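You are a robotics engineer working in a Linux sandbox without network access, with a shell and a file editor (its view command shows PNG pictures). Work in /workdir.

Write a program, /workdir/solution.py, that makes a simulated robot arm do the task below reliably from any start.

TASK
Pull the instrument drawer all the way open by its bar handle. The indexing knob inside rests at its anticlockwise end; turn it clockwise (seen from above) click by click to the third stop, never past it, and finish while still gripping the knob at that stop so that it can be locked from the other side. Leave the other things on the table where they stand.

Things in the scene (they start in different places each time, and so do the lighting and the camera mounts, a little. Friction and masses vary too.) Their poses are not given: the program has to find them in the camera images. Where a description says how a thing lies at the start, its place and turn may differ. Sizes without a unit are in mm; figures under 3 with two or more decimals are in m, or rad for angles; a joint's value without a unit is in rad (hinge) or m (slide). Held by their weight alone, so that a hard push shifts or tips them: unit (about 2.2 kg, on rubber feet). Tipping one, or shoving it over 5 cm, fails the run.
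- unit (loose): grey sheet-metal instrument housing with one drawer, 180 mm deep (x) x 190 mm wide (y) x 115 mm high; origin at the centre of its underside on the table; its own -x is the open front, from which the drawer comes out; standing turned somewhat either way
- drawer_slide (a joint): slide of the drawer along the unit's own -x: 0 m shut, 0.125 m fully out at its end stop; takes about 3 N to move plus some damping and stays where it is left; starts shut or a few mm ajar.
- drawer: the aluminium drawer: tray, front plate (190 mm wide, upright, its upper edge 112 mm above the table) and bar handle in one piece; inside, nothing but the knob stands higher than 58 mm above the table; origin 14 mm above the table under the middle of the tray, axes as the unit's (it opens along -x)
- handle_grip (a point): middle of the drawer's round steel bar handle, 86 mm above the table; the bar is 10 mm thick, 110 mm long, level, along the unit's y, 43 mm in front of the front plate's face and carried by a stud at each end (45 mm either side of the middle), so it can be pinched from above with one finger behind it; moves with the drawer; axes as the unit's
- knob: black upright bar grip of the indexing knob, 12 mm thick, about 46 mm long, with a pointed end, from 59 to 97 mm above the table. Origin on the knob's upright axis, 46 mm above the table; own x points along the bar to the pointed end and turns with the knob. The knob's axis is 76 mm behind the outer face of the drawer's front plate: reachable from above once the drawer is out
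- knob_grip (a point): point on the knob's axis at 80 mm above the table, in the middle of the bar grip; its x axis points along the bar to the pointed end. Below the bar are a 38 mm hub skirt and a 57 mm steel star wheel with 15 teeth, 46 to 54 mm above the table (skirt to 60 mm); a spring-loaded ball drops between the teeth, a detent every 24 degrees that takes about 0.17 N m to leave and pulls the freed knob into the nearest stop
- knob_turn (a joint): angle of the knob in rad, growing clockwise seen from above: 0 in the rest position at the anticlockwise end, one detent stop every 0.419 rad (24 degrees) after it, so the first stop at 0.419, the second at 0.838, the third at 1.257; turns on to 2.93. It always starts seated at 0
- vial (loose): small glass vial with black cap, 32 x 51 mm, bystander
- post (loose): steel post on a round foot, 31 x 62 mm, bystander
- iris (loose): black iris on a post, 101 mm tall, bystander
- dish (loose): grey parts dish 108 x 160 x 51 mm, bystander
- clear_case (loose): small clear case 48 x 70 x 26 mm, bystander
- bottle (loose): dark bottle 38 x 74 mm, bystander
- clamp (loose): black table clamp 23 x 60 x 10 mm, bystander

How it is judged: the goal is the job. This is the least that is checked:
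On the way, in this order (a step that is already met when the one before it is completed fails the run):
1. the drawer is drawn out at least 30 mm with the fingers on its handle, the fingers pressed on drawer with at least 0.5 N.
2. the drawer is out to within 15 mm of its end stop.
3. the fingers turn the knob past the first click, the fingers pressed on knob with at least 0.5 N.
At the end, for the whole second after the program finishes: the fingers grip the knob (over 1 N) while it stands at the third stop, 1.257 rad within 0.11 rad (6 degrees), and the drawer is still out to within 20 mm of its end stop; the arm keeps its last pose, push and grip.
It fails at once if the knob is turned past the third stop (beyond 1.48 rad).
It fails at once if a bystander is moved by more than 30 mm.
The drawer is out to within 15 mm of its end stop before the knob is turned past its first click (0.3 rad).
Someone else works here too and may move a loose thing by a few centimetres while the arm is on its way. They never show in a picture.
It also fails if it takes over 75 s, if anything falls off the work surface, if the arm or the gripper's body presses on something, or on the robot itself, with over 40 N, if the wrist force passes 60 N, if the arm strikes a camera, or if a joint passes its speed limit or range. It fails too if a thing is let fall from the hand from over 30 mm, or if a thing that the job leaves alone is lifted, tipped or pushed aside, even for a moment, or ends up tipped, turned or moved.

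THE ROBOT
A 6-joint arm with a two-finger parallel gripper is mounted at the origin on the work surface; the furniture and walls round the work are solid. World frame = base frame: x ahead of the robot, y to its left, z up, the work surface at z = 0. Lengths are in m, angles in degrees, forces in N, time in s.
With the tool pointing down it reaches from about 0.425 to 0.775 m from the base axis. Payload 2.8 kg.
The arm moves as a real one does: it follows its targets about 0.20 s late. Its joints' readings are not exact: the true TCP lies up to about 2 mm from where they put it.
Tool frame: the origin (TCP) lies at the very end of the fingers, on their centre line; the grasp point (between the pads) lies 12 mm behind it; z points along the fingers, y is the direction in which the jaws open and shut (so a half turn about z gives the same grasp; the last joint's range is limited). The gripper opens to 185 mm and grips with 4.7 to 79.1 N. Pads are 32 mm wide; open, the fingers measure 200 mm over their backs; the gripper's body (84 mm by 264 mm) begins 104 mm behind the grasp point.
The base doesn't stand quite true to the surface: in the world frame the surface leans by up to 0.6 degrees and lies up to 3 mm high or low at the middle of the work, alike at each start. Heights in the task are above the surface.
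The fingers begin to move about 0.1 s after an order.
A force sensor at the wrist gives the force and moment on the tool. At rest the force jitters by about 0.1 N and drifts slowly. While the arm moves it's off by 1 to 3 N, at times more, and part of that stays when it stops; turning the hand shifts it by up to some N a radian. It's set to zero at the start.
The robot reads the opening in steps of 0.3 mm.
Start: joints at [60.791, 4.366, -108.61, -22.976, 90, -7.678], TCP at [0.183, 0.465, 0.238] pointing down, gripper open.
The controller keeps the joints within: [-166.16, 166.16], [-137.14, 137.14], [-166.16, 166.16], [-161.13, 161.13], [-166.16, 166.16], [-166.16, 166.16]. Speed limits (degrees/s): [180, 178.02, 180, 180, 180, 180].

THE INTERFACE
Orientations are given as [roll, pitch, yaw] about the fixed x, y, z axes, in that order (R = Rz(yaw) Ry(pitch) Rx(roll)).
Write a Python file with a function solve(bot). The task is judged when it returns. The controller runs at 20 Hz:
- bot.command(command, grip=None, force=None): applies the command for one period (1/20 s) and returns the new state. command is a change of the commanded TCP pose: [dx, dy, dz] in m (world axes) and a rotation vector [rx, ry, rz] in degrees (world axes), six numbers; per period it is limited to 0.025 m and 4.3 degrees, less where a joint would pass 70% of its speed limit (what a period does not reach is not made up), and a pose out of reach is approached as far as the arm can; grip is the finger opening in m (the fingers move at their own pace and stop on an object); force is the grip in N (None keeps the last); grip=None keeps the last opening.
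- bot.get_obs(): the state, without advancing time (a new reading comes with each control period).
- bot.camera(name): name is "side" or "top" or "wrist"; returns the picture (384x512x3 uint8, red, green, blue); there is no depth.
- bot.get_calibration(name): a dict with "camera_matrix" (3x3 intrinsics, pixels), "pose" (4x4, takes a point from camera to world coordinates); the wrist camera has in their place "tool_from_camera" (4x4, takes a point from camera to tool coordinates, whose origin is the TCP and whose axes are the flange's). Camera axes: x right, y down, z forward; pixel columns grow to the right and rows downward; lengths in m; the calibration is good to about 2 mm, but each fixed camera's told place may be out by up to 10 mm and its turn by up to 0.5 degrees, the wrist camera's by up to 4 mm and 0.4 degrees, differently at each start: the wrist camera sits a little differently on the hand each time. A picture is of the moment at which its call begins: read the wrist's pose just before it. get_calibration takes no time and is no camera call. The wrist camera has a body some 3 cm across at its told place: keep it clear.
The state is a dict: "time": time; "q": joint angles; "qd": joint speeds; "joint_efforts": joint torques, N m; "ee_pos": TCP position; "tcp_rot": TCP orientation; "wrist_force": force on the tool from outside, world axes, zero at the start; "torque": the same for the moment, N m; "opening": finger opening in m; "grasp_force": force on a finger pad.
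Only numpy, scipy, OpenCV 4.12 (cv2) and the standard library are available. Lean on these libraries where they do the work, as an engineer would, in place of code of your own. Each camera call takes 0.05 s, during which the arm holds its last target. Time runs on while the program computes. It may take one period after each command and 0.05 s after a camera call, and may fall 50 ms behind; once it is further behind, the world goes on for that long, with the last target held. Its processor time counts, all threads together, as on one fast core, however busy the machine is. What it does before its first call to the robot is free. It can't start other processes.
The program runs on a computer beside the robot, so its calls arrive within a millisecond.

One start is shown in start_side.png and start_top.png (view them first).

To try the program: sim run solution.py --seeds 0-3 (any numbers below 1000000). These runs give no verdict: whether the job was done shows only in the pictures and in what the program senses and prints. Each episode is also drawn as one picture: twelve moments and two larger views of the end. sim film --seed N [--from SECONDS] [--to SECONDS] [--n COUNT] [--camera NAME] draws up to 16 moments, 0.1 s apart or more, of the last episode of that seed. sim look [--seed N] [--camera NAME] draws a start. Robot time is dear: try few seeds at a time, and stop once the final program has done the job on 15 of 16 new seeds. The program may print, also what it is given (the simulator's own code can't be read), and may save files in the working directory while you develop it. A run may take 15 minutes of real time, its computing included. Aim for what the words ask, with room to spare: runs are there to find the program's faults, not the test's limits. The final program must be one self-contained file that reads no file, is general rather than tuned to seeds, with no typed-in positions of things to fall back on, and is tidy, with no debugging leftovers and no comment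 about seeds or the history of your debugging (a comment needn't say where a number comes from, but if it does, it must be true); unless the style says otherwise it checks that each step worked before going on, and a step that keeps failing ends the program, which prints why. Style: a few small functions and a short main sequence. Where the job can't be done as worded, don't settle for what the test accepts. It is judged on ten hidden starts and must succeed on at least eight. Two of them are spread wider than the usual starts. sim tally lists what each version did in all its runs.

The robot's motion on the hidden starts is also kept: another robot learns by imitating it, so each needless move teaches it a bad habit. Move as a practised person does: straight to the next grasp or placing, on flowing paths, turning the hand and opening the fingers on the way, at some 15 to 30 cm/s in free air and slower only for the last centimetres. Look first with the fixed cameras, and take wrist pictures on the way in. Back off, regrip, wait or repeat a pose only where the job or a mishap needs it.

View /workdir/start_side.png

View /workdir/start_top.png

```bash
cd /workdir; ls -la; sim --help; sim run --help; sim look --help; sim film --help; nproc; python3 -c "import cv2,scipy,numpy;print(cv2.__version__)"; python3 -c "import matplotlib"
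```

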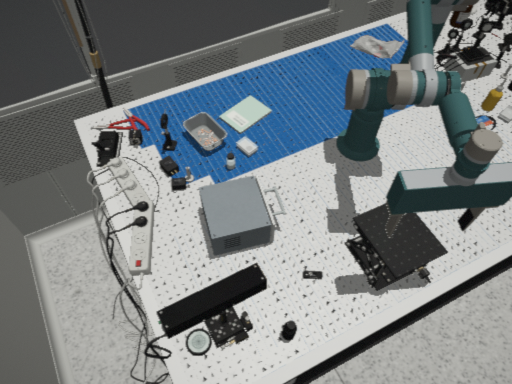

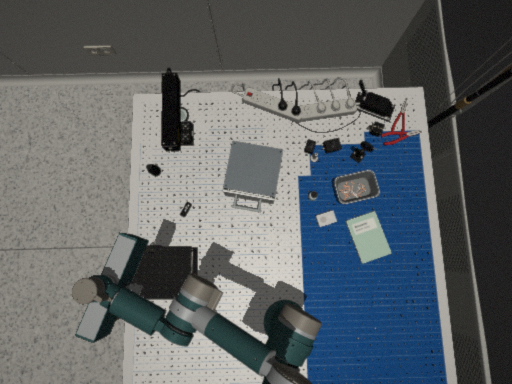

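```text
total 664
drwxr-xr-x  3 agent agent   4096 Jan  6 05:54 .
drwxr-xr-x 23 root  root    4096 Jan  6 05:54 ..
drwxr-xr-x  2 agent agent   4096 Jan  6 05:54 pics
-rw-r--r--  1 agent agent 323919 Jan  1  1970 start_side.png
-rw-r--r--  1 agent agent 336348 Jan  1  1970 start_top.png
usage: sim [-h] {run,look,film,tally} ...

positional arguments:
  {run,look,film,tally}

options:
  -h, --help            show this help message and exit
usage: sim run [-h] [--seeds SEEDS] [--film] program

positional arguments:
  program

options:
  -h, --help     show this help message and exit
  --seeds SEEDS
  --film
usage: sim look [-h] [--seed SEED] [--camera CAMERA]

options:
  -h, --help       show this help message and exit
  --seed SEED
  --camera CAMERA
usage: sim film [-h] [--seed SEED] [--from START] [--to STOP] [--n N]
                [--camera CAMERA]

options:
  -h, --help       show this help message and exit
  --seed SEED
  --from START
  --to STOP
  --n N
  --camera CAMERA
4
4.12.0
Traceback (most recent call last):
  File "<string>", line 1, in <module>
    import matplotlib
ModuleNotFoundError: No module named 'matplotlib'
```

```bash
cd /workdir; mkdir -p d; cat > probe.py <<'E'
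import numpy as np, cv2, pickle, glob
def solve(bot):
    n=len(glob.glob('d/start*.pkl'))
    o=bot.get_obs()
    D={'obs':o}
    for c in ['top','side','wrist']:
        D[c]=bot.camera(c); D['cal_'+c]=bot.get_calibration(c)
    np.set_printoptions(precision=4,suppress=True)
    print(n,o); print({k:v for k,v in D.items() if k.startswith('cal')})
    pickle.dump(D,open('d/start%d_%d.pkl'%(n,int(D['top'].sum())%1000),'wb'))
E
time sim run probe.py --seeds 0-5; ls d pics; sim tally
```

```text
seed 0: ran (1.45 s)
  peaks (forces smoothed over 0.04 s; joint_speed as a share of its limit): {'wrist_N': 0.15, 'joint_speed': 0.0}
  printed:
    0 {'time': 0.0, 'q': array([  60.79  ,    4.3969, -108.6565,  -22.945 ,   90.0005,   -7.6805]), 'qd': array([ 0.1019, -0.0469, -0.1456, -0.061 , -0.144 ,  0.0067]), 'joint_efforts': array([ -0.0867, -27.7698,  23.7351,  -5.4277,  -0.021 ,   0.014 ]), 'ee_pos': array([0.1833, 0.4647, 0.2377]), 'tcp_rot': array([-179.9851,    0.1073,   68.4705]), 'wrist_force': array([0., 0., 0.]), 'torque': array([-0.0001, -0.0008,  0.0005]), 'grasp_force': 0.0, 'opening': 0.184704}
    {'cal_top': {'camera_matrix': array([[359.9857,   0.    , 261.3808],
           [  0.    , 359.9857, 185.3733],
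           [  0.    ,   0.    ,   1.    ]]), 'pose': array([[-0.0003, -0.9827,  0.1853,  0.272 ],
           [-1.    ,  0.0012,  0.0051,  0.0812],
           [-0.0053, -0.1853, -0.9827,  1.3735],
           [ 0.    ,  0.    ,  0.    ,  1.    ]])}, 'cal_side': {'camera_matrix': array([[416.9714,   0.    , 249.7959],
           [  0.    , 416.9714, 197.4996],
           [  0.    ,   0.    ,   1.    ]]), 'pose': array([[-0.8921,  0.3704, -0.2586,  0.8323],
           [ 0.4517,  0.7372, -0.5025,  0.7233],
           [ 0.0045, -0.5651, -0.825 ,  1.1684],
           [ 0.    ,  0.    ,  0.    ,  1.    ]])}, 'cal_wrist': {'camera_matrix': array([[359.599 ,   0.    , 251.7188],
           [  0.    , 359.599 , 191.8518],
           [  0.    ,   0.    ,   1.    ]]), 'tool_from_camera': array([[-0.0004, -0.9711, -0.2388,  0.0792],
           [ 1.    , -0.0005,  0.0003, -0.0105],
           [-0.0004, -0.2388,  0.9711, -0.2102],
           [ 0.    ,  0.    ,  0.    ,  1.    ]])}}
seed 1: ran (1.45 s)
  peaks (forces smoothed over 0.04 s; joint_speed as a share of its limit): {'wrist_N': 0.15, 'joint_speed': 0.0}
  printed:
    0 {'time': 0.0, 'q': array([  60.7913,    4.3981, -108.6584,  -22.9464,   90.0008,   -7.677 ]), 'qd': array([-0.0149,  0.0355, -0.1207,  0.0023,  0.1812,  0.1541]), 'joint_efforts': array([ -0.0791, -27.8159,  23.7524,  -5.4225,   0.0178,   0.0326]), 'ee_pos': array([0.1832, 0.4647, 0.2377]), 'tcp_rot': array([-179.9845,    0.1091,   68.4683]), 'wrist_force': array([0., 0., 0.]), 'torque': array([0.0088, 0.0058, 0.0033]), 'grasp_force': 0.0, 'opening': 0.184704}
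    {'cal_top': {'camera_matrix': array([[359.9857,   0.    , 261.3808],
           [  0.    , 359.9857, 185.3733],
           [  0.    ,   0.    ,   1.    ]]), 'pose': array([[-0.0189, -0.9867,  0.1615,  0.2668],
           [-0.9998,  0.0197,  0.0032,  0.0721],
           [-0.0063, -0.1614, -0.9869,  1.3658],
           [ 0.    ,  0.    ,  0.    ,  1.    ]])}, 'cal_side': {'camera_matrix': array([[416.9714,   0.    , 249.7959],
           [  0.    , 416.9714, 197.4996],
           [  0.    ,   0.    ,   1.    ]]), 'pose': array([[-0.8853,  0.3827, -0.2643,  0.8501],
           [ 0.4651,  0.7319, -0.498 ,  0.7277],
           [ 0.0029, -0.5638, -0.8259,  1.192 ],
           [ 0.    ,  0.    ,  0.    ,  1.    ]])}, 'cal_wrist': {'camera_matrix': array([[359.599 ,   0.    , 251.7188],
           [  0.    , 359.599 , 191.8518],
           [  0.    ,   0.    ,   1.    ]]), 'tool_from_camera': array([[-0.0004, -0.9711, -0.2388,  0.0792],
           [ 1.    , -0.0005,  0.0003, -0.0105],
           [-0.0004, -0.2388,  0.9711, -0.2102],
           [ 0.    ,  0.    ,  0.    ,  1.    ]])}}
seed 2: ran (1.45 s)
  peaks (forces smoothed over 0.04 s; joint_speed as a share of its limit): {'wrist_N': 0.15, 'joint_speed': 0.0}
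  printed:
    0 {'time': 0.0, 'q': array([  60.7931,    4.3982, -108.6575,  -22.9452,   89.9994,   -7.6759]), 'qd': array([-0.036 , -0.07  ,  0.1311,  0.0703,  0.0993, -0.1176]), 'joint_efforts': array([ -0.0866, -27.8468,  23.7337,  -5.4284,  -0.0178,  -0.0254]), 'ee_pos': array([0.1832, 0.4647, 0.2377]), 'tcp_rot': array([-179.9859,    0.1096,   68.469 ]), 'wrist_force': array([0., 0., 0.]), 'torque': array([-0.0001,  0.0013,  0.001 ]), 'grasp_force': 0.0, 'opening': 0.184704}
    {'cal_top': {'camera_matrix': array([[359.9857,   0.    , 261.3808],
           [  0.    , 359.9857, 185.3733],
           [  0.    ,   0.    ,   1.    ]]), 'pose': array([[-0.0297, -0.9827,  0.1826,  0.2567],
           [-0.9994,  0.0322,  0.0108,  0.0624],
           [-0.0165, -0.1822, -0.9831,  1.3991],
           [ 0.    ,  0.    ,  0.    ,  1.    ]])}, 'cal_side': {'camera_matrix': array([[416.9714,   0.    , 249.7959],
           [  0.    , 416.9714, 197.4996],
           [  0.    ,   0.    ,   1.    ]]), 'pose': array([[-0.8812,  0.3997, -0.2523,  0.8563],
           [ 0.4726,  0.737 , -0.4831,  0.7252],
           [-0.0071, -0.545 , -0.8384,  1.1878],
           [ 0.    ,  0.    ,  0.    ,  1.    ]])}, 'cal_wrist': {'camera_matrix': array([[359.599 ,   0.    , 251.7188],
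           [  0.    , 359.599 , 191.8518],
           [  0.    ,   0.    ,   1.    ]]), 'tool_from_camera': array([[-0.0004, -0.9711, -0.2388,  0.0792],
           [ 1.    , -0.0005,  0.0003, -0.0105],
           [-0.0004, -0.2388,  0.9711, -0.2102],
           [ 0.    ,  0.    ,  0.    ,  1.    ]])}}
seed 3: ran (1.45 s)
  peaks (forces smoothed over 0.04 s; joint_speed as a share of its limit): {'wrist_N': 0.15, 'joint_speed': 0.0}
  printed:
    0 {'time': 0.0, 'q': array([  60.7918,    4.3979, -108.6589,  -22.9453,   90.0027,   -7.6777]), 'qd': array([-0.0638,  0.0902,  0.0421,  0.1039, -0.0365, -0.0779]), 'joint_efforts': array([ -0.116 , -27.8989,  23.7258,  -5.389 ,  -0.0013,  -0.0051]), 'ee_pos': array([0.1832, 0.4647, 0.2377]), 'tcp_rot': array([-179.9825,    0.1102,   68.4695]), 'wrist_force': array([0., 0., 0.]), 'torque': array([-0.0069,  0.0011,  0.0053]), 'grasp_force': 0.0, 'opening': 0.184704}
    {'cal_top': {'camera_matrix': array([[359.9857,   0.    , 261.3808],
           [  0.    , 359.9857, 185.3733],
           [  0.    ,   0.    ,   1.    ]]), 'pose': array([[-0.0122, -0.9856,  0.1684,  0.2714],
           [-0.9999,  0.0137,  0.0078,  0.0623],
           [-0.01  , -0.1683, -0.9857,  1.3932],
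           [ 0.    ,  0.    ,  0.    ,  1.    ]])}, 'cal_side': {'camera_matrix': array([[416.9714,   0.    , 249.7959],
           [  0.    , 416.9714, 197.4996],
           [  0.    ,   0.    ,   1.    ]]), 'pose': array([[-0.9042,  0.3502, -0.2444,  0.8319],
           [ 0.4268,  0.763 , -0.4855,  0.7245],
           [ 0.0164, -0.5433, -0.8394,  1.1853],
           [ 0.    ,  0.    ,  0.    ,  1.    ]])}, 'cal_wrist': {'camera_matrix': array([[359.599 ,   0.    , 251.7188],
           [  0.    , 359.599 , 191.8518],
           [  0.    ,   0.    ,   1.    ]]), 'tool_from_camera': array([[-0.0004, -0.9711, -0.2388,  0.0792],
           [ 1.    , -0.0005,  0.0003, -0.0105],
           [-0.0004, -0.2388,  0.9711, -0.2102],
           [ 0.    ,  0.    ,  0.    ,  1.    ]])}}
seed 4: ran (1.45 s)
  peaks (forces smoothed over 0.04 s; joint_speed as a share of its limit): {'wrist_N': 0.15, 'joint_speed': 0.0}
  printed:
    4 {'time': 0.0, 'q': array([  60.7916,    4.3982, -108.6579,  -22.9442,   90.0011,   -7.6778]), 'qd': array([-0.001 ,  0.0457, -0.0245, -0.0661, -0.0811,  0.0469]), 'joint_efforts': array([ -0.0927, -27.8741,  23.7256,  -5.4144,  -0.0492,  -0.0193]), 'ee_pos': array([0.1832, 0.4647, 0.2377]), 'tcp_rot': array([-179.9839,    0.1107,   68.4694]), 'wrist_force': array([0., 0., 0.]), 'torque': array([ 0.0012, -0.0023,  0.0107]), 'grasp_force': 0.0, 'opening': 0.184704}
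    {'cal_top': {'camera_matrix': array([[359.9857,   0.    , 261.3808],
           [  0.    , 359.9857, 185.3733],
           [  0.    ,   0.    ,   1.    ]]), 'pose': array([[-0.0351, -0.9817,  0.1871,  0.2697],
           [-0.9994,  0.0354, -0.0019,  0.0698],
           [-0.0048, -0.187 , -0.9823,  1.3607],
           [ 0.    ,  0.    ,  0.    ,  1.    ]])}, 'cal_side': {'camera_matrix': array([[416.9714,   0.    , 249.7959],
           [  0.    , 416.9714, 197.4996],
           [  0.    ,   0.    ,   1.    ]]), 'pose': array([[-0.9159,  0.3181, -0.245 ,  0.8389],
           [ 0.4006,  0.7641, -0.5057,  0.7276],
           [ 0.0263, -0.5613, -0.8272,  1.1927],
           [ 0.    ,  0.    ,  0.    ,  1.    ]])}, 'cal_wrist': {'camera_matrix': array([[359.599 ,   0.    , 251.7188],
           [  0.    , 359.599 , 191.8518],
           [  0.    ,   0.    ,   1.    ]]), 'tool_from_camera': array([[-0.0004, -0.9711, -0.2388,  0.0792],
           [ 1.    , -0.0005,  0.0003, -0.0105],
           [-0.0004, -0.2388,  0.9711, -0.2102],
           [ 0.    ,  0.    ,  0.    ,  1.    ]])}}
seed 5: ran (1.45 s)
  peaks (forces smoothed over 0.04 s; joint_speed as a share of its limit): {'wrist_N': 0.15, 'joint_speed': 0.0}
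  printed:
    4 {'time': 0.0, 'q': array([  60.7919,    4.3968, -108.6583,  -22.9474,   90.0014,   -7.6795]), 'qd': array([ 0.0633,  0.1841, -0.0588, -0.1415,  0.049 ,  0.004 ]), 'joint_efforts': array([ -0.0892, -27.9385,  23.6904,  -5.3983,  -0.0587,   0.0163]), 'ee_pos': array([0.1832, 0.4647, 0.2377]), 'tcp_rot': array([-179.9843,    0.1065,   68.4714]), 'wrist_force': array([0., 0., 0.]), 'torque': array([-0.0103, -0.0036, -0.0009]), 'grasp_force': 0.0, 'opening': 0.184704}
    {'cal_top': {'camera_matrix': array([[359.9857,   0.    , 261.3808],
           [  0.    , 359.9857, 185.3733],
           [  0.    ,   0.    ,   1.    ]]), 'pose': array([[-0.0223, -0.9809,  0.1933,  0.2455],
           [-0.9997,  0.0232,  0.0023,  0.069 ],
           [-0.0068, -0.1932, -0.9811,  1.3919],
           [ 0.    ,  0.    ,  0.    ,  1.    ]])}, 'cal_side': {'camera_matrix': array([[416.9714,   0.    , 249.7959],
           [  0.    , 416.9714, 197.4996],
           [  0.    ,   0.    ,   1.    ]]), 'pose': array([[-0.8637,  0.4232, -0.2737,  0.8588],
           [ 0.5039,  0.721 , -0.4756,  0.7172],
           [-0.0039, -0.5487, -0.836 ,  1.18  ],
           [ 0.    ,  0.    ,  0.    ,  1.    ]])}, 'cal_wrist': {'camera_matrix': array([[359.599 ,   0.    , 251.7188],
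           [  0.    , 359.599 , 191.8518],
           [  0.    ,   0.    ,   1.    ]]), 'tool_from_camera': array([[-0.0004, -0.9711, -0.2388,  0.0792],
           [ 1.    , -0.0005,  0.0003, -0.0105],
           [-0.0004, -0.2388,  0.9711, -0.2102],
           [ 0.    ,  0.    ,  0.    ,  1.    ]])}}
6 run
d:
start0_16.pkl
start0_867.pkl
start0_911.pkl
start0_987.pkl
start4_33.pkl
start4_875.pkl

pics:
version 1, probe.py: 6 runs, on seeds 0-5; peak wrist force 0 N, highest fall 0 mm, largest shift of a thing to be left alone 0 mm
The program as it stands hasn't run.

real	0m27.918s
user	0m0.056s
sys	0m0.013s
```

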